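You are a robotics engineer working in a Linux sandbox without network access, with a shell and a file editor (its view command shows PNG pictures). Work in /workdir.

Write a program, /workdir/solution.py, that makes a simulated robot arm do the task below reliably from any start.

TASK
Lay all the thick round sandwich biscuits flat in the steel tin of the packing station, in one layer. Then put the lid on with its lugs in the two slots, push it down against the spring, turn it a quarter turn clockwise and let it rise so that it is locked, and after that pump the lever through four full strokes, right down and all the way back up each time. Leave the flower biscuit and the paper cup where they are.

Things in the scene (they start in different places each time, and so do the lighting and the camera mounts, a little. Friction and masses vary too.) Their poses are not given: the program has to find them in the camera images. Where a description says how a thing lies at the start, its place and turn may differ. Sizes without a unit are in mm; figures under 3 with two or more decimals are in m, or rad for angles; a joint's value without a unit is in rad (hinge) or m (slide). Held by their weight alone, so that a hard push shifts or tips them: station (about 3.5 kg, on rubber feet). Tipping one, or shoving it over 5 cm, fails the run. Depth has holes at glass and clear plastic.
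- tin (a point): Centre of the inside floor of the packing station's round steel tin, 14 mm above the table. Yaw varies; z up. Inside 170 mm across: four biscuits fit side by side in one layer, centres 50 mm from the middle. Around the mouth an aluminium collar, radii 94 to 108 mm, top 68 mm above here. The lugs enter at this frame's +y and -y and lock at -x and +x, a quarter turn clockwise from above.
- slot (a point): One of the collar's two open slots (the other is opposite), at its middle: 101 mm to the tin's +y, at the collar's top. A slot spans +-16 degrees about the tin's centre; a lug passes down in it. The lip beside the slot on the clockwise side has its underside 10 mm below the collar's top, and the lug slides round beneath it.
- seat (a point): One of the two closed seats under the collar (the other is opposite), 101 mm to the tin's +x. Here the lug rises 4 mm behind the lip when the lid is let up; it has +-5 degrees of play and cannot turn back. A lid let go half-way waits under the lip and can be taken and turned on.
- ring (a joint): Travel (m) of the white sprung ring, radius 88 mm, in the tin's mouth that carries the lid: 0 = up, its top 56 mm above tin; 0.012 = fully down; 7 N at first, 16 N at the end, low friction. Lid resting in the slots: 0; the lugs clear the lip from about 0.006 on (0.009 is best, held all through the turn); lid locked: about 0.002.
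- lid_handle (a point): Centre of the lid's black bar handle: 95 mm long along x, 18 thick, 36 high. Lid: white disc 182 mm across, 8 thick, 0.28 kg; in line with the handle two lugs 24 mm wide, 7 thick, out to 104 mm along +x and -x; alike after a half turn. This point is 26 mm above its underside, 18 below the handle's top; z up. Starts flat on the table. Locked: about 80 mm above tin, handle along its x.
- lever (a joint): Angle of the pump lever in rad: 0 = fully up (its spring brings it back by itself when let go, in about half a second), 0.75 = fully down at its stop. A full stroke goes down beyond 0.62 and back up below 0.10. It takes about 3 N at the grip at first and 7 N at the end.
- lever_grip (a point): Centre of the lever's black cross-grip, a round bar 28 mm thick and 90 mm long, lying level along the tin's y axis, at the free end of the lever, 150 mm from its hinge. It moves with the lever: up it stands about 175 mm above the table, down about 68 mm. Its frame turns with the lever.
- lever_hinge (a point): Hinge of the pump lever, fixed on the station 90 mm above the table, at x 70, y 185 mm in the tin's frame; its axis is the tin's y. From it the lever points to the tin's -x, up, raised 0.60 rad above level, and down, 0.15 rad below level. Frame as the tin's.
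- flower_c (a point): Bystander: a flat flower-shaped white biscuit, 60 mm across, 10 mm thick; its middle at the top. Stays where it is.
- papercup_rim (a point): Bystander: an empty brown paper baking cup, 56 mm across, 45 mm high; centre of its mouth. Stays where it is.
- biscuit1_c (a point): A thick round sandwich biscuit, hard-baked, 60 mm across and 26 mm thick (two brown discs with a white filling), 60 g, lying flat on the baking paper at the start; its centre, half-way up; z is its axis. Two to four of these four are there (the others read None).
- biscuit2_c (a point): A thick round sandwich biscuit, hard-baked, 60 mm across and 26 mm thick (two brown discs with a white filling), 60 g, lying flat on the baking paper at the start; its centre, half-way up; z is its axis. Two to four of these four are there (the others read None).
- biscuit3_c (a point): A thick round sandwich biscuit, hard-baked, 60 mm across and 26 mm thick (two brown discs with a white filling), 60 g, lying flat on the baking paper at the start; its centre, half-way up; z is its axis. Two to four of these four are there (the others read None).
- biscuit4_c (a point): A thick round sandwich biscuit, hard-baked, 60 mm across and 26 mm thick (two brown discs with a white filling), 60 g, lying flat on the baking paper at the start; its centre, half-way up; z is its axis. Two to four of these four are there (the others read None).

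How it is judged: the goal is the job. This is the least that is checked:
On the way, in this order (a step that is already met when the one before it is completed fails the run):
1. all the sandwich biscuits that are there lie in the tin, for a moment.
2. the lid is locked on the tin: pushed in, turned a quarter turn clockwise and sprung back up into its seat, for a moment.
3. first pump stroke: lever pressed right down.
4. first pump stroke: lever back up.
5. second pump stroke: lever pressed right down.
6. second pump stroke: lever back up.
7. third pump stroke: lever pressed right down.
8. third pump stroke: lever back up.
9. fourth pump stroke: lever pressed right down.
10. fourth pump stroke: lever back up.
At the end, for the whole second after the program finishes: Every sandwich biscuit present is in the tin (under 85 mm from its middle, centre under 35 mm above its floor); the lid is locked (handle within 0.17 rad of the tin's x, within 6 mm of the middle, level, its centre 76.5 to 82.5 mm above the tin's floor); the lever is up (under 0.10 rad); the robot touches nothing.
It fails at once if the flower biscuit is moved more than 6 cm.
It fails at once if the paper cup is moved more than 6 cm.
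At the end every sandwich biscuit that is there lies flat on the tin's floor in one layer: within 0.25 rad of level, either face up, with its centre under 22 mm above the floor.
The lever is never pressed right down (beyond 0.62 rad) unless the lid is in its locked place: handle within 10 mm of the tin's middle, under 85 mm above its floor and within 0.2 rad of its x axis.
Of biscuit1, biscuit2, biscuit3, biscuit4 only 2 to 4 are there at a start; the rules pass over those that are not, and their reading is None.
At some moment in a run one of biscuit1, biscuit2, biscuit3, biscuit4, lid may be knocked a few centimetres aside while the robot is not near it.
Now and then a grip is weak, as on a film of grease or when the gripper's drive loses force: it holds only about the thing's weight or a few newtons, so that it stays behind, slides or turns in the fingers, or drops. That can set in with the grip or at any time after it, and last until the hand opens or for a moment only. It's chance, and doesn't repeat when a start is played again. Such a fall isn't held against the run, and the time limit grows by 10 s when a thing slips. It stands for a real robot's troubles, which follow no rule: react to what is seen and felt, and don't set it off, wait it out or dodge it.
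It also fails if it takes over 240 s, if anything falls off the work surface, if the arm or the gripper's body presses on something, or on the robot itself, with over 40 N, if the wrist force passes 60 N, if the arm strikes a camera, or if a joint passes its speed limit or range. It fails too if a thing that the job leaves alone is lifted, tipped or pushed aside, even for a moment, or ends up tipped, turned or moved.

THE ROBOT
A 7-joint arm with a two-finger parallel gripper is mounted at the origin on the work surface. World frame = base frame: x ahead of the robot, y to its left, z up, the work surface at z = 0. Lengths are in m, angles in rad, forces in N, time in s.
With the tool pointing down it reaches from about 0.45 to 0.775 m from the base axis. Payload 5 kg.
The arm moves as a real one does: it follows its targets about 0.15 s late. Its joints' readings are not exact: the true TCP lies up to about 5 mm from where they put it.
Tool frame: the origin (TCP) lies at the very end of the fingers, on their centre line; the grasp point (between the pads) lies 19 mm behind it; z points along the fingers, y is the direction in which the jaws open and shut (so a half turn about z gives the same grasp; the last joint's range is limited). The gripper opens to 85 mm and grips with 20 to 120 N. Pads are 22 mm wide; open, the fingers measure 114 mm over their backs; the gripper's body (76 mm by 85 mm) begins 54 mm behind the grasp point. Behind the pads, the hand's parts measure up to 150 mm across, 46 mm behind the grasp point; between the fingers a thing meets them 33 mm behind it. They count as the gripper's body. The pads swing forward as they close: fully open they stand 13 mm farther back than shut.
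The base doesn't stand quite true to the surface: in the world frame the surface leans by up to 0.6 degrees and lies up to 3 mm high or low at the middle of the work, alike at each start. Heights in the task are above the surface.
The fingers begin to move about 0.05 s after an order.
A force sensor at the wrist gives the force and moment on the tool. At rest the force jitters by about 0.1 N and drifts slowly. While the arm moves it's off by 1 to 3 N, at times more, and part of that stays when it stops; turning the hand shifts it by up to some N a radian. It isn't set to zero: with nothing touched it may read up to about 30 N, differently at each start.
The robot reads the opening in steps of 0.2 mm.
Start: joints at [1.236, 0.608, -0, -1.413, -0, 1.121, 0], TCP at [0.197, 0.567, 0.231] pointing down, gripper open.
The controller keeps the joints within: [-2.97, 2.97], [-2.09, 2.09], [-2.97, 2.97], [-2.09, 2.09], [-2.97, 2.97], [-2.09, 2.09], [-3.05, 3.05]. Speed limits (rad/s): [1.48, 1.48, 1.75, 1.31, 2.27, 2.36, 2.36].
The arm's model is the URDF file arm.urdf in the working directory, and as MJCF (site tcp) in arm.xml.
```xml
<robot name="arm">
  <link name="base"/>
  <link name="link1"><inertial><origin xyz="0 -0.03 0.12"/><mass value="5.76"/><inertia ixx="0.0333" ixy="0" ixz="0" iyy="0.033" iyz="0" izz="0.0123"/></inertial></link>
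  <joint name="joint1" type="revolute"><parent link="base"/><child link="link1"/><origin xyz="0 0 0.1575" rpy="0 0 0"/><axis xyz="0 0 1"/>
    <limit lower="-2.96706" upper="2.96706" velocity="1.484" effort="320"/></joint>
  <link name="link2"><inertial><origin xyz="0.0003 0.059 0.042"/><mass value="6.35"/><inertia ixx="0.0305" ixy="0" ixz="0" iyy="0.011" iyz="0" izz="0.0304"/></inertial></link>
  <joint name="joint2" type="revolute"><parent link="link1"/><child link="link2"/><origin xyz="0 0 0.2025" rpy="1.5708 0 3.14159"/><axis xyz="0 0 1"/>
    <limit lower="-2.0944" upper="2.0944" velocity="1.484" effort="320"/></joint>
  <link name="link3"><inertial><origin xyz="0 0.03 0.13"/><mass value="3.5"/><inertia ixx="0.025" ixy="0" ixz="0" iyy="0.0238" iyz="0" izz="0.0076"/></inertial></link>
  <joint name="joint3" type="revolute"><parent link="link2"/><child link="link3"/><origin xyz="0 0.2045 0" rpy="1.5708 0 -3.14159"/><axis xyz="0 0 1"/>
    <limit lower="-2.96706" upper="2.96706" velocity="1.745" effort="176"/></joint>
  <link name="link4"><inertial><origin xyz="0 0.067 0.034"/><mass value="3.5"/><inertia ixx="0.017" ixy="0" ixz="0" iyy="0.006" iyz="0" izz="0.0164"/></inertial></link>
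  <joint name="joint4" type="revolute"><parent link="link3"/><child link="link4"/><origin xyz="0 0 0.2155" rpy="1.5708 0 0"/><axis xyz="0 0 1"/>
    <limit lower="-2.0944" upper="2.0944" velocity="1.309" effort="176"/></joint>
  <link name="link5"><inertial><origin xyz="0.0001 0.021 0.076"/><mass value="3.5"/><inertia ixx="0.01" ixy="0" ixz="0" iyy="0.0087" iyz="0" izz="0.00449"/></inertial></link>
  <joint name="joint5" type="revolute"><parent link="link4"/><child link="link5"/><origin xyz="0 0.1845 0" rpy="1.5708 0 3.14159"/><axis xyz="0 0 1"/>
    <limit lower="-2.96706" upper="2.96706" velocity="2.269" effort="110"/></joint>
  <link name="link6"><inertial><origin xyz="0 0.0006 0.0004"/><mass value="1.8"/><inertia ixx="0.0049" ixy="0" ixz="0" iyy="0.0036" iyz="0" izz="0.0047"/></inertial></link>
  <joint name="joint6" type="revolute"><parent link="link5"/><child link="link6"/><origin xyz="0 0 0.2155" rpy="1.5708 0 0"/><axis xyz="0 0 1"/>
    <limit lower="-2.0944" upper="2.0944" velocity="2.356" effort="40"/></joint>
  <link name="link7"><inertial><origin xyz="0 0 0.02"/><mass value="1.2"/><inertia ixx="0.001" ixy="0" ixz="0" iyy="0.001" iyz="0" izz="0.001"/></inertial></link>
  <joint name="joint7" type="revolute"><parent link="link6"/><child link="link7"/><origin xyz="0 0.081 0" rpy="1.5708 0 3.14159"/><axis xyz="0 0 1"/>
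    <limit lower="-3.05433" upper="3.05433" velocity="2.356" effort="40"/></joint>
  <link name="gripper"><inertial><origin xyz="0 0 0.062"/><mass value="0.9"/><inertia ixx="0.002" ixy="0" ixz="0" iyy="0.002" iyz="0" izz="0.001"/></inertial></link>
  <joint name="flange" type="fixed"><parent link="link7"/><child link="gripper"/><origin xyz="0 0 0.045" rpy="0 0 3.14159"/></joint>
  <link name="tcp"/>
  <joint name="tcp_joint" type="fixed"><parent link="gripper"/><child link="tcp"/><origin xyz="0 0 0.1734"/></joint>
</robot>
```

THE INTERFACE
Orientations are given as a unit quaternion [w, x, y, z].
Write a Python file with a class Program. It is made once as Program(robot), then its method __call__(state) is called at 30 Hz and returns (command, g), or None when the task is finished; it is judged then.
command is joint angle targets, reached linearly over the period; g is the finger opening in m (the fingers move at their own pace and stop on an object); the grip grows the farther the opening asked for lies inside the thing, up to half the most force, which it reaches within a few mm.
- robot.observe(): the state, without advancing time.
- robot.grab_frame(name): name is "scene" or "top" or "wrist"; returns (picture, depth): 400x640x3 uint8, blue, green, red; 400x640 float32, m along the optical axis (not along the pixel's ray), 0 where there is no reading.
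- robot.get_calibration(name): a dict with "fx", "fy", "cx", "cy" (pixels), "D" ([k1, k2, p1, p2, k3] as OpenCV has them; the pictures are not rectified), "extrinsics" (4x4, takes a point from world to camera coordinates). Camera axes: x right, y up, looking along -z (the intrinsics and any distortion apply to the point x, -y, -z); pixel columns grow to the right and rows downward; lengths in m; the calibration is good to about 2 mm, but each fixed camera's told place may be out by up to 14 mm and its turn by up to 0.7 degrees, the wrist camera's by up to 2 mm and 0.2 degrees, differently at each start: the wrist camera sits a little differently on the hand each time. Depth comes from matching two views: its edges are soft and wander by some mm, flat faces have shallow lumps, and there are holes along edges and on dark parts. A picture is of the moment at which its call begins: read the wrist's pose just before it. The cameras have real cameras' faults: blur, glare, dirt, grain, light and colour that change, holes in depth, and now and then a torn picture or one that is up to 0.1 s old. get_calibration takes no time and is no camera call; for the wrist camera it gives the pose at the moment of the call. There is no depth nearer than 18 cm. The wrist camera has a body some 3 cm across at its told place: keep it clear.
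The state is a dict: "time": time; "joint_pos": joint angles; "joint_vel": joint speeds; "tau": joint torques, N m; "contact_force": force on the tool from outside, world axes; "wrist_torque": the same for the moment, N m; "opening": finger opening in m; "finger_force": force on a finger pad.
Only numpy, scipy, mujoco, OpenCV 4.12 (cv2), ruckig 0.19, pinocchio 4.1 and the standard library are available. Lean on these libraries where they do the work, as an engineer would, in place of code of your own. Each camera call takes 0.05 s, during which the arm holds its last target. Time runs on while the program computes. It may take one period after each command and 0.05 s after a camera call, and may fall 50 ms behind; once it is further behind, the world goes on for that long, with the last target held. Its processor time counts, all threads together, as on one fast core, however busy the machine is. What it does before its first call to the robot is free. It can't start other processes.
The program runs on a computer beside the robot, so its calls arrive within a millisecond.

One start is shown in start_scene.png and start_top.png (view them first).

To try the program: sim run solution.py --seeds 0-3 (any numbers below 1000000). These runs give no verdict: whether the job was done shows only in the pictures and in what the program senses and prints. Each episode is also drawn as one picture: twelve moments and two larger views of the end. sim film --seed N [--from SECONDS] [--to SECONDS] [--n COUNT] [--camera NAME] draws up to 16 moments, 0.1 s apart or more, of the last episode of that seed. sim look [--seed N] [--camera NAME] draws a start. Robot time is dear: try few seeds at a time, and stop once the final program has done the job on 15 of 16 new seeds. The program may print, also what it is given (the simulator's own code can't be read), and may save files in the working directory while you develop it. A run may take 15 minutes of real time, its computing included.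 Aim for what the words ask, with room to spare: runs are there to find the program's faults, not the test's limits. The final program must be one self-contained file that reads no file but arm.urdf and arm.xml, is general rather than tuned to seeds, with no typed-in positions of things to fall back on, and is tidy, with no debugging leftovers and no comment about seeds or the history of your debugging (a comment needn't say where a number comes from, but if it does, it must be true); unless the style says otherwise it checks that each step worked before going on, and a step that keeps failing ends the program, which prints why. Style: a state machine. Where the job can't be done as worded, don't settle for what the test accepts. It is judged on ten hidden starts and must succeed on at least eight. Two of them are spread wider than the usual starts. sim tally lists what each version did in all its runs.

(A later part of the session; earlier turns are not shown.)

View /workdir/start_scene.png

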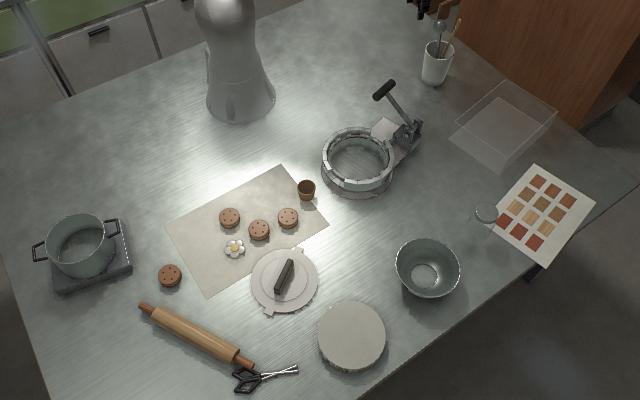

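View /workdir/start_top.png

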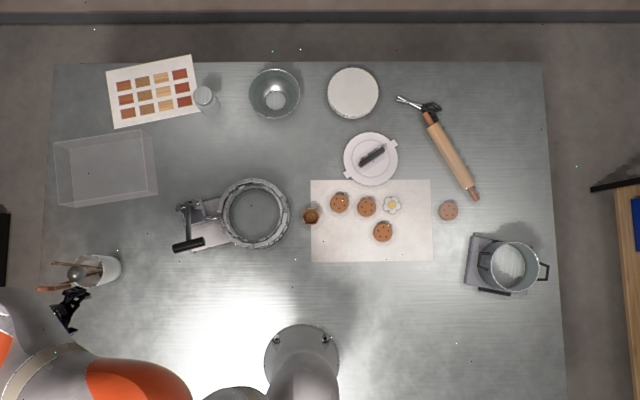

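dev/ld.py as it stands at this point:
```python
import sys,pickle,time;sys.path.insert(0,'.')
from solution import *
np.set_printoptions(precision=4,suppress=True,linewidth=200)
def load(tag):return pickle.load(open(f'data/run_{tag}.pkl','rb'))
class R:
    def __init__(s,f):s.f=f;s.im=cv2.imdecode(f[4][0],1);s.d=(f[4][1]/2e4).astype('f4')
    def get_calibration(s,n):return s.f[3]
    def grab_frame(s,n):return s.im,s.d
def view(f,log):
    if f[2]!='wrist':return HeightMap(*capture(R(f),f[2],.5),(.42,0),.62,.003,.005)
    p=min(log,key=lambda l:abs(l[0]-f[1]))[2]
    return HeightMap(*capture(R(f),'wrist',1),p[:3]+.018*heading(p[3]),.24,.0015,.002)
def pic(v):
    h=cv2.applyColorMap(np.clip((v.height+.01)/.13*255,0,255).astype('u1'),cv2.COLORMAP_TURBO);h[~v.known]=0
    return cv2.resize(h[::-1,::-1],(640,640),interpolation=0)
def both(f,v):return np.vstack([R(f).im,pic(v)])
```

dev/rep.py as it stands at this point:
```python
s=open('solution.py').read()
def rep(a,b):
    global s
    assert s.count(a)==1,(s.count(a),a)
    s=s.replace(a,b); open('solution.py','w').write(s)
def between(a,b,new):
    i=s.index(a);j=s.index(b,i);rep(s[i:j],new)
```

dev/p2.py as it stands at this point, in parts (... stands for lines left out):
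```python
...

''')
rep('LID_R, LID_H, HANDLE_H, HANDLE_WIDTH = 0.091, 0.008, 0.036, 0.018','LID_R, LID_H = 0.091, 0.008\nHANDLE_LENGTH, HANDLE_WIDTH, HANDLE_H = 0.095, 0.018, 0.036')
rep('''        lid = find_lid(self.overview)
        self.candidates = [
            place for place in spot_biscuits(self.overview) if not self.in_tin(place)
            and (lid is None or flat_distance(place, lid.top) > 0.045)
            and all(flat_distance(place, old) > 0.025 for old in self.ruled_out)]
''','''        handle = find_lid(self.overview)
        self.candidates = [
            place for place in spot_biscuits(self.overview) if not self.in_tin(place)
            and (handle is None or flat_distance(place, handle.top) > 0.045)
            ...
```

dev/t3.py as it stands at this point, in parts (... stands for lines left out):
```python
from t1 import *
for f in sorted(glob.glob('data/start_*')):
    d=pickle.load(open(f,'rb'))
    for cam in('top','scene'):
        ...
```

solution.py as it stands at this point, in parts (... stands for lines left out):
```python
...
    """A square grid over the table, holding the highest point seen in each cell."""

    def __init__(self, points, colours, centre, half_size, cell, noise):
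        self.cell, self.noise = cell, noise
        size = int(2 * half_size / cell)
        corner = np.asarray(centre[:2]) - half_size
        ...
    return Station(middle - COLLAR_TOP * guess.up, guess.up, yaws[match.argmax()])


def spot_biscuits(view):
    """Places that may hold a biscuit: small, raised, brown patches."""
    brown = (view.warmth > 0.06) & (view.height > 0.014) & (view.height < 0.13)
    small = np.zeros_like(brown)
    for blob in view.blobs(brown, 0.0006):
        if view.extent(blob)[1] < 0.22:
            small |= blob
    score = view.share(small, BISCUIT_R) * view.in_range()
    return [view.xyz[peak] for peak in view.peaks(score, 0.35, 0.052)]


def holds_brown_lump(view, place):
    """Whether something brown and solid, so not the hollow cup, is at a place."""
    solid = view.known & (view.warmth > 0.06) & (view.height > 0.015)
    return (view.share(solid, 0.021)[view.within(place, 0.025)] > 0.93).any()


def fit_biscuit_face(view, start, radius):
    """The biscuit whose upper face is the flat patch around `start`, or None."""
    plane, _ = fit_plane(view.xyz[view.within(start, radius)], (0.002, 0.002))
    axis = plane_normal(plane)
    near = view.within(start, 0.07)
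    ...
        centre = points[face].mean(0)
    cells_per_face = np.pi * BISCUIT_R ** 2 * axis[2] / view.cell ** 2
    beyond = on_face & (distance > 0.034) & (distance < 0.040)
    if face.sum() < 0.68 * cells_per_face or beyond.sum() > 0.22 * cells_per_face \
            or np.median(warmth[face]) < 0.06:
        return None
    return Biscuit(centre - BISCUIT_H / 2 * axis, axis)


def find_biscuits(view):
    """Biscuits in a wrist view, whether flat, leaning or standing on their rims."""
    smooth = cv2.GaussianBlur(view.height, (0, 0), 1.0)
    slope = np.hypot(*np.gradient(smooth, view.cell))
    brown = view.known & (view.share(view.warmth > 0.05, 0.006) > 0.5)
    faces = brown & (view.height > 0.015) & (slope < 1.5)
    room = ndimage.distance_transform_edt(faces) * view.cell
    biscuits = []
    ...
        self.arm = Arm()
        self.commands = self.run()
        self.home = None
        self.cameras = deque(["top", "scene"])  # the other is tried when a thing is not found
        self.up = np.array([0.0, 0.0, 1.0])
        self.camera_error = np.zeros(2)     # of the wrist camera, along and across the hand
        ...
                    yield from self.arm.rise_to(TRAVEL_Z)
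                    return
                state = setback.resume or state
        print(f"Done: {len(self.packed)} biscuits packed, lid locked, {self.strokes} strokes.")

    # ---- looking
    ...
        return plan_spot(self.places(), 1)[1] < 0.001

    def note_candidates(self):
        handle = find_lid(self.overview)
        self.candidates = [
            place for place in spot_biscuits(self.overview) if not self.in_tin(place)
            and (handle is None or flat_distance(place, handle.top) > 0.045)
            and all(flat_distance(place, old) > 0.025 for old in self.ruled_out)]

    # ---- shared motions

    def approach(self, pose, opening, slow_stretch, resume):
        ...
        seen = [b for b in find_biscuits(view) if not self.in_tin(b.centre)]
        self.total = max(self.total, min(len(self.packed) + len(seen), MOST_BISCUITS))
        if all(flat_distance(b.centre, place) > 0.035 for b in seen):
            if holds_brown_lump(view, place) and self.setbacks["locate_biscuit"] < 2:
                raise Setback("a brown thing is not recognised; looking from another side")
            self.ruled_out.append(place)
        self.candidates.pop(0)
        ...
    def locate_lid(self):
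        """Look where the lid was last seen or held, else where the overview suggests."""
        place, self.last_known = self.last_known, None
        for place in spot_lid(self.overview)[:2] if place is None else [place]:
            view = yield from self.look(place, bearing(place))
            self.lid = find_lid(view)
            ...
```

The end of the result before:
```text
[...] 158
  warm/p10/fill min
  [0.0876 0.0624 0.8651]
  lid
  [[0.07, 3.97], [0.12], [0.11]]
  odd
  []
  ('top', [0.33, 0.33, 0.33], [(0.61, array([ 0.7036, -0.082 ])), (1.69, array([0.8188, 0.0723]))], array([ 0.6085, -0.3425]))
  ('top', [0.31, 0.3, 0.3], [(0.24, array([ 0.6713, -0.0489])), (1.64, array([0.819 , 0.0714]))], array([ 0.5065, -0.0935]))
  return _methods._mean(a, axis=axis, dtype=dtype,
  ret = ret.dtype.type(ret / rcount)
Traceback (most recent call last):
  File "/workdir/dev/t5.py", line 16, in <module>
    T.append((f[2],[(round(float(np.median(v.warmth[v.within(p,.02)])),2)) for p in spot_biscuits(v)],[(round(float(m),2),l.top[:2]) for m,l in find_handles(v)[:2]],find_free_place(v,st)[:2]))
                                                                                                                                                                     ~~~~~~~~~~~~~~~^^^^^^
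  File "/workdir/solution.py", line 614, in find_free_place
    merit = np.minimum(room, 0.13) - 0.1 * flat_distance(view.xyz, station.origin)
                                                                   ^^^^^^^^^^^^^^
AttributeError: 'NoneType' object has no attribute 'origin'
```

```bash
cd /workdir; cat > dev/t6.py <<'E'
from ld import *
import glob
A=[]
for g in [x[9:-4] for x in glob.glob('data/run_*')]:
    log,ev,fr=load(g)
    for f in fr:
        if f[2]=='wrist' and f[0] in('check_tin','locate_biscuit'):
            v=view(f,log);B=[b for b in find_biscuits(v) if not b.standing]
            if B:A.append((min(np.median(v.warmth[v.within(b.centre,.025)]) for b in B),g,f[1],len(B),R(f).im))
A.sort(key=lambda a:a[0]);print([(round(float(a[0]),3),)+a[1:4] for a in A[:12]],len(A))
cv2.imwrite('/tmp/m.png',np.vstack([np.hstack([a[4] for a in A[i:i+3]]) for i in(0,3)]))
E
python dev/t6.py
```

View /tmp/m.png

```text
[(0.063, '51', 9.775, 4), (0.089, '158', 9.9417, 3), (0.129, '2457', 66.9833, 3), (0.189, '2457', 82.2083, 4), (0.192, '81', 52.3667, 2), (0.192, '51', 98.775, 4), (0.193, '81', 38.6583, 2), (0.201, '51', 22.2417, 3), (0.202, '2457', 68.2917, 2), (0.205, '158', 42.775, 1), (0.206, '81', 73.275, 3), (0.206, '158', 27.0583, 2)] 55
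```

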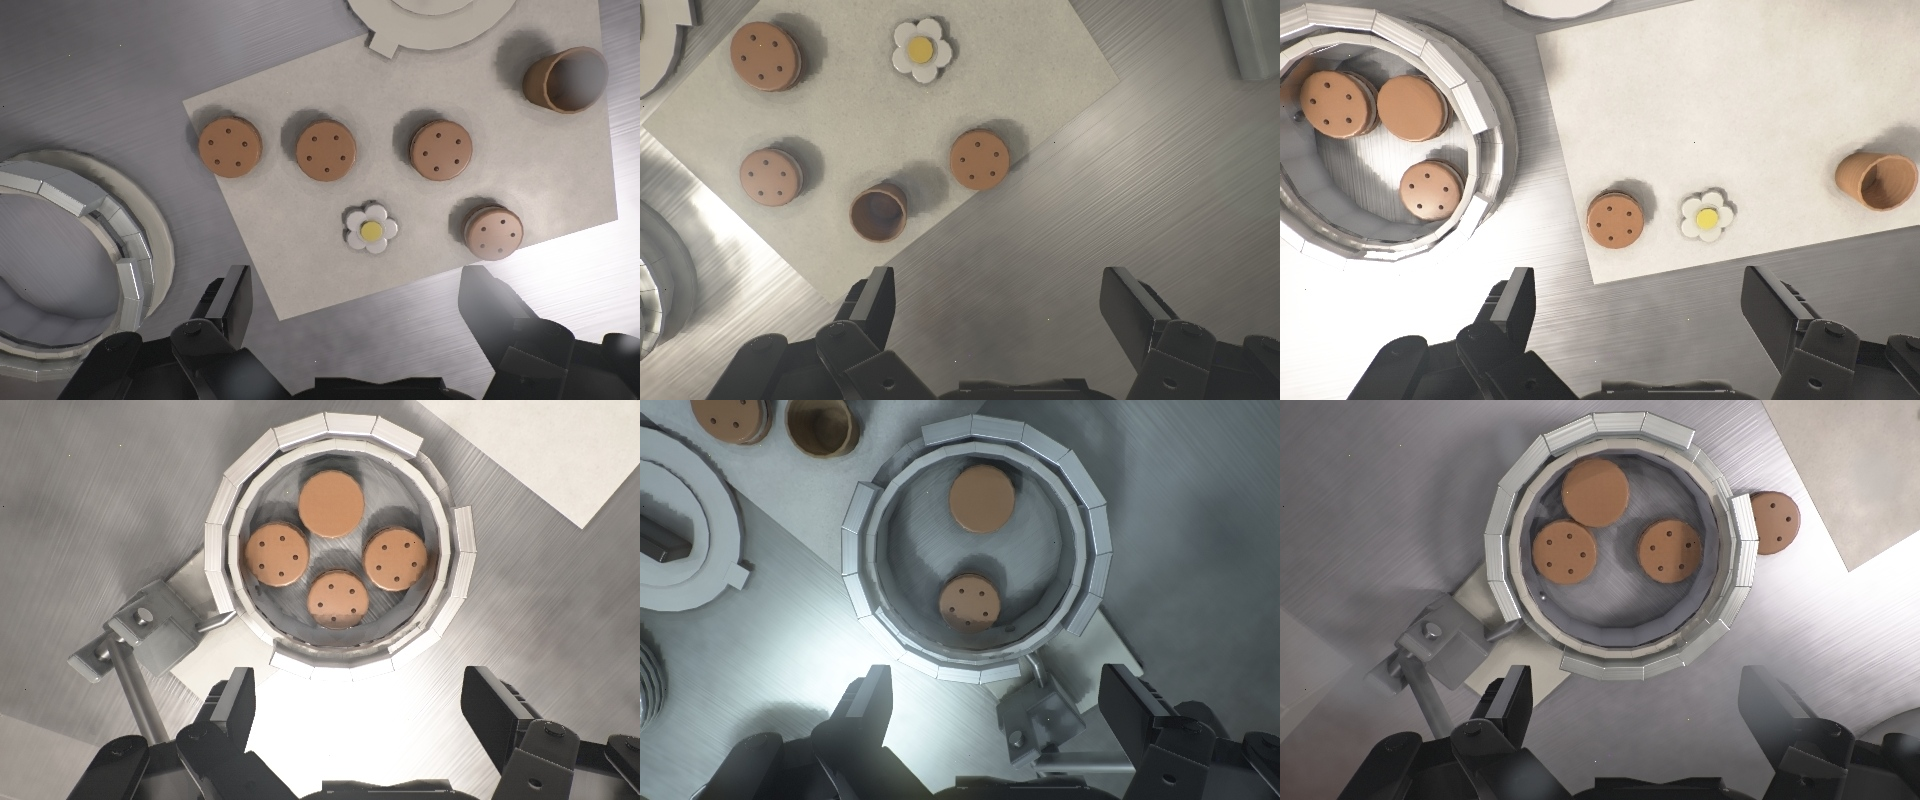

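```bash
cd /workdir; cat > dev/p9.py <<'E'
from rep import *
rep("self.cell, self.noise = cell, noise","self.centre, self.cell, self.noise = centre, cell, noise")
between('def spot_biscuits','def fit_biscuit_face','''def spot_biscuits(view):
    """Places that may hold a biscuit: small raised brown patches, or discs of its height."""
    raised = view.height > 0.014
    small = np.zeros_like(raised)
    for blob in view.blobs(raised & (view.warmth > 0.06) & (view.height < 0.13), 0.0006):
        if view.extent(blob)[1] < 0.22:
            small |= blob
    disc = view.share(view.known & raised & (view.height < 0.036), 0.026) \\
        - 2 * view.share(raised | ~view.known, 0.05, 0.04)
    score = np.maximum(view.share(small, BISCUIT_R), disc - 0.35) * view.in_range()
    return [view.xyz[peak] for peak in view.peaks(score, 0.35, 0.052)]


def holds_lump(view, place):
    """Whether something solid, so not the hollow cup, is at a place."""
    solid = view.known & (view.height > 0.015)
    return (view.share(solid, 0.025)[view.within(place, 0.025)] > 0.93).any()


''')
rep("holds_brown_lump(view, place) and","holds_lump(view, place) and")
rep("a brown thing is not","a thing is not")
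between("    if face.sum() < 0.68","    return Biscuit(centre - BIS",'''    filled, spill = face.sum() / cells_per_face, beyond.sum() / cells_per_face
    least_filled, most_spill = (0.68, 0.22) if np.median(warmth[face]) > 0.06 else (0.8, 0.17)
    if filled < least_filled or spill > most_spill:
        return None
''')
rep('''    """Biscuits in a wrist view, whether flat, leaning or standing on their rims."""''','''    """Biscuits in a wrist view, whether flat, leaning or standing on their rims.

    Glare can bleach a face, so in the middle of the view the right height will do for brown."""''')
rep("    faces = brown & (view.height > 0.015) & (slope < 1.5)",'''    off_height = np.minimum(np.abs(smooth - BISCUIT_H), np.abs(smooth - BISCUIT_H - TIN_FLOOR))
    bleached = view.within(view.centre, TIN_R) & (off_height < 0.003)
    faces = (brown | bleached) & (view.height > 0.015) & (slope < 1.5)''')
between("        handle = find_lid(self.overview)","    # ---- shared",'''        lid = find_lid(self.overview)
        handle = [lid.top + s * heading(lid.yaw) for s in (-0.03, 0, 0.03)] if lid else []
        self.candidates = [
            place for place in spot_biscuits(self.overview) if not self.in_tin(place)
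            and all(flat_distance(place, other) > 0.025 for other in self.ruled_out + handle)]

''')
rep("spot_lid(self.overview)[:2]","spot_lid(self.overview)[:3]")
rep('''        print(f"Done: {len(self.packed)} biscuits packed, lid locked, {self.strokes} strokes.")''','''        height = self.station.local(self.lid.top)[2] - HANDLE_H / 2 - TIN_FLOOR
        print(f"Done: {len(self.packed)} biscuits flat in the tin; lid locked (handle "
              f"{height * 1000:.1f} mm up, {self.turn_left():+.2f} rad); {self.strokes} strokes.")''')
E
python dev/p9.py; cat > dev/t7.py <<'E'
from ld import *
import glob,t1,solution
for f in sorted(glob.glob('data/start_*')):
    d=pickle.load(open(f,'rb'))
    for cam in('top',):
        v=HeightMap(*capture(t1.R(d[cam]),cam,.5),(.42,0),.62,.003,.005)
        a=spot_biscuits(v);v.warmth*=0;print([tuple(x[:2].round(2).tolist()) for x in a],'| grey',[tuple(x[:2].round(2).tolist()) for x in spot_biscuits(v)])
for g in [x[9:-4] for x in glob.glob('data/run_*')]:
    log,ev,fr=load(g);o=[]
    for f in fr:
        if f[2]=='wrist' and f[0] in('check_tin','locate_biscuit'):
            v=view(f,log);B=find_biscuits(v);v.warmth*=0
            o.append((len(B),sum(bool(flat_distance(b.centre,v.centre)<.06) for b in B),len(find_biscuits(v))))
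    print(g,o)
E
python dev/t7.py; sed -n '/^# -* motion/,$p' solution.py; awk 'length>100' solution.py
```

```text
[(0.55, -0.33), (0.56, -0.24), (0.47, -0.08), (0.47, -0.24), (0.4, -0.34)] | grey [(0.55, -0.33), (0.56, -0.24), (0.47, -0.24), (0.47, -0.08)]
[(0.36, -0.28), (0.56, -0.19), (0.47, -0.11)] | grey [(0.35, -0.28), (0.48, -0.11), (0.56, -0.19)]
[(0.53, -0.11), (0.41, -0.41), (0.64, -0.23), (0.5, -0.24)] | grey [(0.52, -0.11), (0.41, -0.4)]
[(0.58, -0.36), (0.36, -0.32), (0.48, -0.29), (0.63, -0.14), (0.39, -0.23)] | grey [(0.36, -0.32), (0.58, -0.36), (0.48, -0.29)]
[(0.36, -0.21), (0.51, -0.39), (0.52, -0.27)] | grey [(0.35, -0.22), (0.51, -0.39)]
[(0.46, -0.27), (0.49, -0.16), (0.53, -0.08), (0.35, -0.3), (0.65, -0.32), (0.49, -0.39), (0.61, -0.29)] | grey [(0.46, -0.26), (0.49, -0.17), (0.53, -0.08), (0.35, -0.3)]
[(0.49, -0.26), (0.7, -0.05), (0.54, -0.39)] | grey [(0.49, -0.26), (0.7, -0.05)]
[(0.52, -0.44), (0.58, -0.07), (0.42, -0.34)] | grey [(0.52, -0.44), (0.58, -0.07)]
[(0.37, -0.37), (0.52, -0.2), (0.5, -0.33), (0.48, -0.13)] | grey [(0.37, -0.37), (0.52, -0.2), (0.5, -0.33)]
51 [(0, 0, 0), (4, 1, 1), (0, 0, 0), (3, 1, 1), (1, 1, 1), (1, 1, 1), (1, 1, 1), (3, 1, 1), (3, 2, 2), (3, 1, 0), (2, 2, 2), (1, 1, 1), (4, 3, 3), (3, 1, 1), (4, 4, 4)]
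158 [(0, 0, 0), (3, 1, 1), (1, 1, 1), (2, 1, 1), (2, 2, 2), (1, 1, 1), (3, 3, 3), (0, 0, 0), (3, 3, 3)]
81 [(0, 0, 0), (3, 1, 1), (1, 1, 1), (2, 1, 1), (2, 1, 1), (2, 2, 2), (2, 2, 2), (1, 1, 1), (3, 3, 3), (3, 0, 0), (0, 0, 0), (3, 3, 3)]
1178 [(0, 0, 0), (2, 1, 1), (1, 1, 1), (1, 1, 1), (2, 2, 2), (1, 1, 1), (3, 3, 2), (2, 2, 2), (3, 1, 1), (3, 3, 3), (0, 0, 0), (3, 3, 3)]
2457 [(0, 0, 0), (3, 1, 1), (1, 1, 1), (2, 1, 1), (2, 2, 2), (1, 1, 1), (4, 3, 2), (4, 3, 3), (3, 0, 1), (2, 1, 1), (4, 4, 4)]
180 [(0, 0, 0), (1, 1, 1), (1, 1, 1), (1, 1, 1), (2, 2, 2), (0, 0, 0), (2, 2, 2)]
# --------------------------------------------------------------------------- motion

class Arm:
    """Moves the tool along smooth paths.  The moving methods are generators of commands."""

    def __init__(self):
        self.model = mujoco.MjModel.from_xml_path("arm.xml")
        self.data = mujoco.MjData(self.model)
        self.state = self.joints = self.pose = self.stopped_at = None
        self.opening = FULL_OPEN
        self.wrenches = deque(maxlen=4)

    def update(self, state):
        self.state = state
        self.wrenches.append(np.r_[state["contact_force"], state["wrist_torque"]])
        if self.pose is None:
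            self.joints = np.array(state["joint_pos"])
            position, axes = self.forward(self.joints)
            self.pose = make_pose(position, bearing(axes[:, 0]), -axes[:, 2])

    def forward(self, joints):
        self.data.qpos[:] = joints
        mujoco.mj_kinematics(self.model, self.data)
        site = self.data.site("tcp")
        return site.xpos.copy(), site.xmat.reshape(3, 3).copy()

    def inverse(self, pose, joints):
        """Joint angles for a pose, by Newton steps from `joints`; joint 3 stays still."""
        goal, joints = tool_rotation(pose), joints.copy()
        jacobian, free = np.zeros((6, 7)), [0, 1, 3, 4, 5, 6]
        for _ in range(30):
            position, axes = self.forward(joints)
            error = np.r_[pose[:3] - position, Rotation.from_matrix(goal @ axes.T).as_rotvec()]
            if np.abs(error).max() < 2e-5 and (np.abs(joints) < JOINT_LIMIT).all():
                return joints
            mujoco.mj_comPos(self.model, self.data)
            mujoco.mj_jacSite(self.model, self.data, jacobian[:3], jacobian[3:],
                              self.model.site("tcp").id)
            joints[free] += np.clip(np.linalg.lstsq(jacobian[:, free], error, rcond=1e-4)[0],
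                                    -0.3, 0.3)
        raise Setback(f"the place {np.round(pose[:3], 3)} is out of reach")

    @property
    def position(self):
        return self.forward(self.state["joint_pos"])[0]

    @property
    def width(self):
        return self.state["opening"]

    def tare(self):
        return np.mean(self.wrenches, axis=0)

    def load(self, tare):
        return self.wrenches[-1] - tare

    def pushed(self, limit):
        """A guard that trips when the force has changed by `limit` from now."""
        tare = self.tare()
        return lambda: np.linalg.norm(self.load(tare)[:3]) > limit

    def wait(self, seconds):
        for _ in range(round(seconds / PERIOD)):
            yield self.joints, self.opening

    def settle(self):
        """Wait for the arm to catch up with its target."""
        for _ in range(20):
            if np.abs(self.state["joint_pos"] - self.joints).max() < 0.0008:
                break
            yield self.joints, self.opening
        yield from self.wait(0.1)

    def jaws(self, opening):
        """Order an opening and wait until the fingers have stopped."""
        self.opening = opening
        widths = deque(maxlen=4)
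        yield from self.wait(0.15)
        for _ in range(45):
            widths.append(self.width)
            if len(widths) == widths.maxlen and np.ptp(widths) < 0.0003:
                break
            yield self.joints, self.opening

    def squeeze(self, width, lift=0.0):
        """Close slowly on a thing.  The pads swing forward; `lift` keeps that off its support."""
        start = self.pose
        for self.opening in np.arange(width + 0.006, width - SQUEEZE, -0.0008):
            progress = max((width + 0.002 - self.opening) / (SQUEEZE + 0.002), 0)
            self.pose = start + (0, 0, lift * progress, 0, 0, 0)
            self.joints = self.inverse(self.pose, self.joints)
            yield self.joints, self.opening
        yield from self.jaws(width - SQUEEZE)

    def follow(self, path, speed, guard=None, turn_speed=1.6):
        """Run along path(0..1).  If the guard trips, note where, ease off and return False."""
        samples = 16
        poses = np.array([path(s) for s in np.linspace(0, 1, samples + 1)])
        joints = [self.joints]
        for pose in poses[1:]:
            joints.append(self.inverse(pose, joints[-1]))
        steps = np.abs(np.diff(poses, axis=0)) * samples
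        length, turn = np.linalg.norm(steps[:, :3], axis=1).max(), steps[:, 3:].max()
        swing = (np.abs(np.diff(joints, axis=0)) * samples / JOINT_SPEED).max()

        request = ruckig.InputParameter(1)
        request.current_position, request.target_position = [0.0], [1.0]
        request.max_velocity = [1 / max(length / speed, turn / turn_speed, swing, 0.05)]
        request.max_acceleration = [1 / max(length / 0.9, swing / 2.8, 0.005)]
        request.max_jerk = [8 * request.max_acceleration[0]]
        timing = ruckig.Trajectory(1)
        ruckig.Ruckig(1).calculate(request, timing)

        sent = deque([(self.pose, self.joints)], maxlen=15)
        ticks = int(np.ceil(timing.duration / PERIOD))
        for tick in range(1, ticks + (8 if guard else 1)):
            self.pose = path(timing.at_time(min(tick * PERIOD, timing.duration))[0][0])
            self.joints = self.inverse(self.pose, self.joints)
            sent.append((self.pose, self.joints))
            yield self.joints, self.opening
            if guard and guard():
                self.stopped_at = self.position
                lags = [np.linalg.norm(old - self.state["joint_pos"]) for _, old in sent]
                self.pose, self.joints = sent[max(np.argmin(lags) - 2, 0)]
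                yield from self.wait(0.2)
                return False
        return True

    def move(self, goal, speed=0.4, guard=None, bow=0.0, turn_speed=1.6):
        return (yield from self.follow(bowed_line(self.pose, goal, bow), speed, guard, turn_speed))

    def shift(self, offset, speed=0.4, guard=None):
        return (yield from self.move(self.pose + np.r_[offset, 0, 0, 0], speed, guard))

    def rise_to(self, z):
        if z > self.pose[2] + 0.002:
            yield from self.shift((0, 0, z - self.pose[2]), 0.3)


# --------------------------------------------------------------------------- the job

class Program:
    def __init__(self, robot):
        self.robot = robot
        self.arm = Arm()
        self.commands = self.run()
        self.home = None
        self.cameras = deque(["top", "scene"])  # the other is tried when a thing is not found
        self.up = np.array([0.0, 0.0, 1.0])
        self.camera_error = np.zeros(2)     # of the wrist camera, along and across the hand
        self.overview = self.view = None
        self.station = self.lid = self.biscuit = self.grasp = None
        self.candidates = []                # places that may hold a biscuit
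        self.ruled_out = []                 # places found to hold none
        self.packed = []                    # biscuits in the tin
        self.total = 0                      # biscuits known to exist
        self.table_checked = self.lid_turned = False
        self.tried_yaws = []
        self.last_known = None               # where the thing in work was last seen or held
        self.hang = 0.0                     # how far the carried thing reaches below the TCP
        self.strokes = 0
        self.setbacks = Counter()

    def __call__(self, state):
        self.arm.update(state)
        return next(self.commands, None)

    def run(self):
        self.home = self.arm.pose.copy()
        state = self.find_station
        while state:
            try:
                state = yield from state()
            except Setback as setback:
                name = state.__name__
                self.setbacks[name] += 1
                print(f"{self.arm.state['time']:.1f} s, {name}: {setback}")
                if self.setbacks[name] >= MAX_SETBACKS:
                    print(f"Stopped: {name} keeps failing ({setback}).")
                    yield from self.arm.rise_to(TRAVEL_Z)
                    return
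                state = setback.resume or state
        height = self.station.local(self.lid.top)[2] - HANDLE_H / 2 - TIN_FLOOR
        print(f"Done: {len(self.packed)} biscuits flat in the tin; lid locked (handle "
              f"{height * 1000:.1f} mm up, {self.turn_left():+.2f} rad); {self.strokes} strokes.")

    # ---- looking

    def survey(self):
        """Map the table with a fixed camera, the arm out of its way."""
        arm = self.arm
        if flat_distance(arm.pose, self.home) > 0.01:
            yield from arm.rise_to(TRAVEL_Z)
            yield from arm.move(np.r_[self.station.origin[:2], PARK_Z, arm.pose[3:]])
            yield from arm.move(np.r_[self.home[:2], PARK_Z, self.home[3:]], 0.6)
        yield from arm.settle()
        points, colours = capture(self.robot, self.cameras[0], 0.5)
        self.overview = HeightMap(points, colours, (WORK_RANGE[1] / 2, 0), 0.62, 0.003, 0.005)

    def look(self, target, yaw=None, z=TRAVEL_Z):
        """Map the surroundings of a target with the wrist camera."""
        arm = self.arm
        if yaw is None:
            yaw = bearing(target) + np.clip(arm.pose[3] - bearing(target), -2.5, 2.5)
        yield from arm.rise_to(min(z, TRAVEL_Z))
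        if flat_distance(arm.pose, self.home) < 0.01:
            yield from arm.rise_to(PARK_Z)
        arm.opening = FULL_OPEN
        position = np.r_[target[:2], z] - 0.018 * heading(yaw)
        yield from arm.move(make_pose(position, yaw, self.up), 0.5)
        yield from arm.settle()
        self.view = HeightMap(*self.wrist_points(), target, 0.24, 0.0015, 0.002)
        return self.view

    def wrist_points(self):
        points, colours = capture(self.robot, "wrist", 1)
        return points - frame((0, 0), self.arm.pose[3])[:, :2] @ self.camera_error, colours

    def look_at_tin(self):
        view = yield from self.look(self.station.origin)
        self.station = measure_station(view, self.station) or self.station
        return view

    def in_tin(self, point):
        return flat_distance(point, self.station.origin) < TIN_R

    def places(self):
        return [self.station.local(biscuit.centre) for biscuit in self.packed]

    def tin_is_crowded(self):
        return plan_spot(self.places(), 1)[1] < 0.001

    def note_candidates(self):
        lid = find_lid(self.overview)
        handle = [lid.top + s * heading(lid.yaw) for s in (-0.03, 0, 0.03)] if lid else []
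        self.candidates = [
            place for place in spot_biscuits(self.overview) if not self.in_tin(place)
            and all(flat_distance(place, other) > 0.025 for other in self.ruled_out + handle)]

    # ---- shared motions

    def approach(self, pose, opening, slow_stretch, resume):
        """Come down along the tool's axis to a pose, gently for the last stretch."""
        arm = self.arm
        axis = np.r_[-tool_rotation(pose)[:, 2], 0, 0, 0]
        arm.opening = opening
        yield from arm.move(pose + axis * (arm.pose[2] - pose[2]))
        yield from arm.move(pose + axis * slow_stretch, 0.25)
        yield from arm.settle()
        if not (yield from arm.move(pose, WARY_SPEED, arm.pushed(5))):
            yield from arm.move(pose + axis * slow_stretch, 0.1)
            raise Setback("the fingers met something on the way down", resume)

    def grip_and_lift(self, width, resume, sidestep=None):
        """Close on a thing of a known width and lift it, warily if it needs a sidestep."""
        arm = self.arm
        tare, grasp = arm.tare(), arm.pose
        self.last_known = grasp[:3]
        yield from arm.squeeze(width, 0.003)
        if abs(arm.width - width) > 0.005:
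            found = arm.width
            yield from arm.jaws(max(found, width) + 0.008)
            raise Setback(f"the jaws closed to {found * 1000:.0f} mm", resume)

        def caught():
            force = arm.load(tare)[:3]
            return force[2] < -12 or np.hypot(force[0], force[1]) > 15

        if sidestep is not None:
            yield from arm.shift(sidestep, WARY_SPEED, caught)
        wary_stretch = 0.004 if sidestep is None else COLLAR_TOP
        if not (yield from arm.shift(wary_stretch * self.up, WARY_SPEED, caught)):
            yield from arm.shift((grasp[2] - arm.pose[2]) * self.up, WARY_SPEED,
                                 lambda: arm.load(tare)[2] > 5)
            yield from arm.jaws(width + 0.008)
            raise Setback("the thing is caught on something", resume)
        yield from arm.rise_to(self.station.at(0, 0, COLLAR_TOP + CARRY_GAP + self.hang)[2])
        if self.dropped():
            raise Setback("it slipped out of the fingers", resume)

    def dropped(self):
        return self.arm.width < self.arm.opening + 0.002

    def carry(self, goal, radius, resume):
        """Bring the held thing to above a pose, passing clear of the other things."""
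        arm, view = self.arm, self.overview
        coloured = view.known & (view.share(view.warmth > 0.15, 0.006) > 0.6)
        keep_off = view.xyz[::2, ::2][coloured[::2, ::2]]
        lever = self.station.lever_points()
        bow, near_lever = plan_carry(arm.pose, goal, radius, keep_off, lever[lever[:, 2] > 0.11])
        if near_lever:
            yield from arm.rise_to(TRAVEL_Z + self.hang)
        above = goal + np.r_[self.up, 0, 0, 0] * (arm.pose[2] - goal[2])
< truncated lines 309-342 >
...           measured = measure_station(view, self.station)
            if measured is None:
                raise Setback("the collar and its slots are not where expected", self.find_station)
            self.station = measured
            centres.append(measured.at(0, 0, COLLAR_TOP))
            normals.append(plane_normal(view.table))
        self.camera_error = ((centres[0] - centres[1]) / 2 @ frame((0, 0), yaws[0]))[:2]
        self.up = np.sum(normals, axis=0) / np.linalg.norm(np.sum(normals, axis=0))
        self.station = Station(np.mean(centres, axis=0) - COLLAR_TOP * self.up, self.up,
                               self.station.yaw)
        return self.check_tin

    # ---- states: the biscuits

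    def check_tin(self):
        """See what lies in the tin and decide which biscuit to move next."""
        view = yield from self.look_at_tin()
        station = self.station
        inside = [b for b in find_biscuits(view) if self.in_tin(b.centre)]
        if len(inside) > len(self.packed):
            self.setbacks["pick_biscuit"] = 0
            self.tried_yaws = []
        self.total = max(self.total, min(len(inside), MOST_BISCUITS))
        self.packed = [b for b in inside if b.tilt < 0.12
                       and station.local(b.centre)[2] < TIN_FLOOR + BISCUIT_H / 2 + 0.005]
        askew = [b for b in inside if all(b is not flat for flat in self.packed)]
        if askew:
            self.biscuit = max(askew, key=lambda b: b.centre[2])
            raise Setback("a biscuit is not flat on the tin's floor", self.pick_biscuit)
        if (view.height[view.within(station.origin, TIN_R - 0.012)] > 0.048).mean() > 0.02:
            raise Setback("something that is not recognised stands up in the tin")

        missing = self.total - len(self.packed)
        if missing > 0 and self.tin_is_crowded():
            places = self.places()
            index = max(range(len(places)),
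                        key=lambda i: plan_spot(places[:i] + places[i + 1:], 2)[1])
            self.biscuit = self.packed.pop(index)
            raise Setback("a biscuit in the tin takes the others' room", self.pick_biscuit)
        if self.candidates and len(self.packed) < MOST_BISCUITS:
            return self.locate_biscuit
        if missing > 0 or not self.table_checked:
            return self.check_table
        return self.locate_lid

    def check_table(self):
        """Look over the whole table for biscuits that are left."""
        yield from self.survey()
        missing = self.total - len(self.packed)
        if missing > 0:
            self.ruled_out = []
        self.note_candidates()
        self.table_checked, self.last_known = True, None
        if self.candidates and len(self.packed) < MOST_BISCUITS:
            if missing > 0:
                raise Setback("a biscuit is still on the table", self.locate_biscuit)
            return self.locate_biscuit
        if missing > 0 or len(self.packed) < FEWEST_BISCUITS:
            self.cameras.rotate()
            raise Setback("a biscuit is missing", self.check_tin)
        return self.locate_lid

    def locate_biscuit(self):
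        place = self.candidates[0]
        view = yield from self.look(place, bearing(place) + 0.5 * self.setbacks["locate_biscuit"])
        seen = [b for b in find_biscuits(view) if not self.in_tin(b.centre)]
        self.total = max(self.total, min(len(self.packed) + len(seen), MOST_BISCUITS))
        if all(flat_distance(b.centre, place) > 0.035 for b in seen):
            if holds_lump(view, place) and self.setbacks["locate_biscuit"] < 2:
                raise Setback("a thing is not recognised; looking from another side")
            self.ruled_out.append(place)
        self.candidates.pop(0)
        if not seen:
            return self.locate_biscuit if self.candidates else self.check_tin
        self.biscuit, *others = sorted(seen, key=lambda b: flat_distance(b.centre, place))
        self.candidates = [b.centre for b in others] + [
            old for old in self.candidates
            if all(flat_distance(old, b.centre) > 0.045 for b in seen)]
        if flat_distance(self.biscuit.centre, place) > 0.04:
            self.candidates.insert(0, self.biscuit.centre)
            return self.locate_biscuit
        if self.tin_is_crowded():
            self.candidates.append(self.biscuit.centre)
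            return self.check_tin
        return self.pick_biscuit

    def pick_biscuit(self):
        biscuit = self.biscuit
        self.table_checked = False
        if self.in_tin(biscuit.centre):
            again = self.check_tin
        else:
            again = self.locate_biscuit
            self.candidates.insert(0, biscuit.centre)
        self.grasp = grasp = plan_biscuit_grasp(self.view, biscuit, self.up, self.arm.pose[3],
                                                self.station.lever_points(), self.tried_yaws)
        self.tried_yaws.append(grasp.pose[3])
        if grasp.room < (-0.004 if self.in_tin(biscuit.centre) else 0.001):
            raise Setback("no room for the fingers beside the biscuit", again)
        down = tool_rotation(grasp.pose)[:, 2]
        self.hang = (biscuit.centre - grasp.pose[:3]) @ down + biscuit.reach_along(down)
        roomy = grasp.room > 0.008 and biscuit.tilt < 0.2
        yield from self.approach(grasp.pose, grasp.opening, 0.02 if roomy else 0.06, again)
        yield from self.grip_and_lift(grasp.width, again)
        if not self.in_tin(biscuit.centre):
            self.candidates.pop(0)
        return self.topple_biscuit if biscuit.standing else self.place_biscuit

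    def topple_biscuit(self):
        """Set a biscuit that stood on its rim down at a slant, so that it falls flat."""
        place = find_free_place(self.overview, self.station)
        across, slant = bearing(place) + np.pi / 2, 0.7
        yaw = across if self.grasp.width > BISCUIT_H else bearing(place)
        axis = np.cos(slant) * self.up - np.sin(slant) * heading(across)
        height = self.hang * np.cos(slant) + BISCUIT_H / 2 * np.sin(slant)
        goal = make_pose(place + height * self.up, yaw, axis)
        yield from self.carry(goal, BISCUIT_R, self.check_tin)
        yield from self.set_down(goal, self.grasp.width + 0.022)
        yield from self.arm.shift(0.06 * axis, 0.15)
        self.candidates.insert(0, place)
        return self.check_tin

    def place_biscuit(self):
        station = self.station
        spot, _ = plan_spot(self.places(), max(self.total - len(self.packed), 1))
        position = station.at(spot[0], spot[1], TIN_FLOOR + self.hang + 0.0005)
        poses = [make_pose(position, yaw, self.up)
                 for yaw in reachable_yaws(position, station.yaw + bearing(spot))]
        goal = max(poses, key=lambda pose: hand_clearance(pose, 0.07, station.lever_points())
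                   - 0.002 * abs(pose[3] - self.arm.pose[3]))
        yield from self.carry(goal, BISCUIT_R, self.check_tin)
        yield from self.set_down(goal, 2 * BISCUIT_R + 0.007)
        yield from self.arm.shift(0.05 * self.up, 0.12)
        return self.check_tin

    # ---- states: the lid

    def locate_lid(self):
        """Look where the lid was last seen or held, else where the overview suggests."""
        place, self.last_known = self.last_known, None
        for place in spot_lid(self.overview)[:3] if place is None else [place]:
            view = yield from self.look(place, bearing(place))
            self.lid = find_lid(view)
            if self.lid:
                break
        else:
            if self.setbacks["locate_lid"]:
                self.cameras.rotate()
            yield from self.survey()
            raise Setback("the lid is not where expected")
        self.last_known = self.lid.top
        if flat_distance(self.lid.top, place) > 0.03:
            return self.locate_lid
        if flat_distance(self.lid.top, self.station.origin) < 0.02:
            return self.check_lid
        return self.pick_lid

    def lid_pose(self, bite, up, turn=0.0):
        """The pose with the fingertips `bite` below the handle's top."""
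        yaw = min(reachable_yaws(self.lid.top, self.lid.yaw, turn),
                  key=lambda yaw: abs(yaw - self.arm.pose[3]))
        return make_pose(self.lid.top - bite * up, yaw, up)

    def pick_lid(self):
        up = self.lid.up if angle_between(self.lid.up, self.up) > 0.02 else self.up
        self.hang = LID_H + HANDLE_H - HANDLE_BITE
        yield from self.approach(self.lid_pose(HANDLE_BITE, up), 0.04, HANDLE_BITE + 0.005,
                                 self.locate_lid)
        yield from self.grip_and_lift(HANDLE_WIDTH, self.locate_lid,
                                      plan_sidestep(self.view, self.lid))
        if up is not self.up:
            yield from self.arm.shift(LID_R * np.sin(angle_between(up, self.up)) * self.up)
            yield from self.arm.move(make_pose(self.arm.pose[:3], self.arm.pose[3], self.up))
        return self.place_lid

    def place_lid(self):
        """Lay the lid on the sprung ring with its lugs in the slots."""
        station = self.station
        position = station.at(0, 0, RING_TOP + self.hang - 0.001)
        yaw = min(reachable_yaws(position, station.yaw + np.pi / 2),
                  key=lambda yaw: abs(yaw - self.arm.pose[3]))
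        goal = make_pose(position, yaw, self.up)
        yield from self.carry(goal, LUG_REACH, self.locate_lid)
        yield from self.set_down(goal, 0.035)
        return self.check_lid

    def check_lid(self):
        """See how the lid lies on the tin: askew, ready to be turned, or locked."""
        view = yield from self.look_at_tin()
        self.lid = find_lid(view)
        if self.lid is None:
            self.last_known = None
            yield from self.survey()
            raise Setback("the lid is not on the tin", self.locate_lid)
        x, y, z = self.station.local(self.lid.top)
        sunk = RING_TOP + LID_H + HANDLE_H - z
        if np.hypot(x, y) > 0.006 or sunk < -0.004 or angle_between(self.lid.up, self.up) > 0.035:
            raise Setback("the lid is not lying in the collar", self.pick_lid)
        if abs(self.turn_left()) < 0.09 and abs(sunk - RING_LOCKED) < 0.0022:
            return self.pump
        if self.lid_turned:
            self.lid_turned = False
            raise Setback("the lid has not risen into its seat", self.turn_lid)
        return self.turn_lid

    def turn_left(self):
        """The clockwise turn that would bring the lid's lugs to their seats."""
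        return wrap(self.lid.yaw - self.station.yaw - np.pi / 4, np.pi) + np.pi / 4

    def turn_lid(self):
        """Press the lid down with the fingertips, turn it by its handle and let it rise."""
        arm, station = self.arm, self.station
        turn = self.turn_left()
        start = self.lid_pose(HANDLE_BITE, self.up, -turn)
        yield from self.approach(start, HANDLE_WIDTH + 0.012, HANDLE_BITE + 0.005, self.check_lid)
        tare = arm.tare()
        if (yield from arm.shift(-0.026 * self.up, TOUCH_SPEED, lambda: arm.load(tare)[2] > 18)):
            raise Setback("the ring's lower stop was not felt", self.check_lid)
        if RING_TOP + LID_H - station.local(arm.stopped_at)[2] < RING_TRAVEL - 0.007:
            raise Setback("the lid jams on its way down", self.check_lid)
        pressed = arm.stopped_at + (RING_TRAVEL - RING_TURNING) * self.up
        yield from arm.move(np.r_[pressed, arm.pose[3:]], WARY_SPEED)
        yield from arm.squeeze(HANDLE_WIDTH)

        def jammed():
            load = arm.load(tare)
            return np.hypot(load[0], load[1]) > 20 or abs(load[5]) > 1.5

        goal = make_pose(station.at(0, 0, station.local(arm.pose[:3])[2]), start[3] - turn, self.up)
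        centred = np.r_[goal[:3], arm.pose[3:]]
        turned = (yield from arm.move(centred, TOUCH_SPEED, jammed)) \
            and (yield from arm.move(goal, guard=jammed, turn_speed=0.5))
        yield from arm.settle()
        yield from arm.jaws(max(arm.width, HANDLE_WIDTH) + 0.012)
        yield from arm.shift(RING_TRAVEL * self.up, WARY_SPEED)
        yield from arm.shift(0.03 * self.up, 0.1)
        self.lid_turned = turned
        if not turned:
            raise Setback("the lid jammed while turning", self.check_lid)
        return self.check_lid

    # ---- states: the lever

    def lever_pose(self, angle, gap=0.0):
        """The pose with the shut fingertips on the lever's grip, or `gap` off it.

        The tool leans with the lever and rolls over the grip; sliding on it would bind."""
        station = self.station
        lean = 0.55 * (LEVER_STOP - angle)
        along = station.at(np.cos(lean), 0, -np.sin(lean)) - station.origin
        axis = station.at(np.sin(lean), 0, np.cos(lean)) - station.origin
        roll = 0.5 * LEVER_GRIP_R * (LEVER_STOP / 2 - angle)
        tips = station.lever_grip(angle) + (LEVER_GRIP_R + gap) * axis + roll * along
        yaw = min(reachable_yaws(tips, station.yaw), key=lambda y: abs(y - bearing(tips)))
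        return make_pose(tips, yaw, axis)

    def swing_lever(self, start, end, speed, guard=None):
        return (yield from self.arm.follow(
            lambda s: self.lever_pose(start + s * (end - start)), speed, guard))

    def lever_angle_at(self, tips):
        return min(np.arange(-0.1, 0.85, 0.01),
                   key=lambda angle: np.linalg.norm(self.lever_pose(angle)[:3] - tips))

    def pump(self):
        """Check by sight that the lever is up, then make a stroke or finish."""
        arm = self.arm
        arm.opening = 0.0
        yield from arm.rise_to(TRAVEL_Z)
        yield from arm.move(self.lever_pose(0.0, 0.055))
        yield from arm.settle()
        angle = measure_lever(self.wrist_points()[0], self.station)
        if angle is None or angle > 0.06:
            yield from arm.wait(0.5)
            raise Setback("the lever is not seen fully up")
        return self.stroke if self.strokes < STROKES else None

    def stroke(self):
        """Press the lever down to its stop and let its spring bring it back."""
        arm = self.arm
        above, near_stop = -0.05, LEVER_STOP - 0.06
        yield from arm.move(self.lever_pose(above), 0.2)
        yield from arm.settle()
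        tare = arm.tare()

        def blocked():
            force = arm.load(tare)[:3]
            return force[2] > 13 or np.linalg.norm(force) > 20

        free = (yield from self.swing_lever(above, near_stop, 0.09, blocked)) \
            and (yield from self.swing_lever(near_stop, LEVER_STOP + 0.04, TOUCH_SPEED, blocked))
        yield from self.swing_lever(self.lever_angle_at(arm.pose[:3]), above, 0.13)
        if free:
            raise Setback("the lever's stop was not felt", self.pump)
        reached = self.lever_angle_at(arm.stopped_at)
        if reached < near_stop - 0.02:
            raise Setback(f"the lever was blocked at {reached:.2f} rad", self.pump)
        self.strokes += 1
        return self.pump
```

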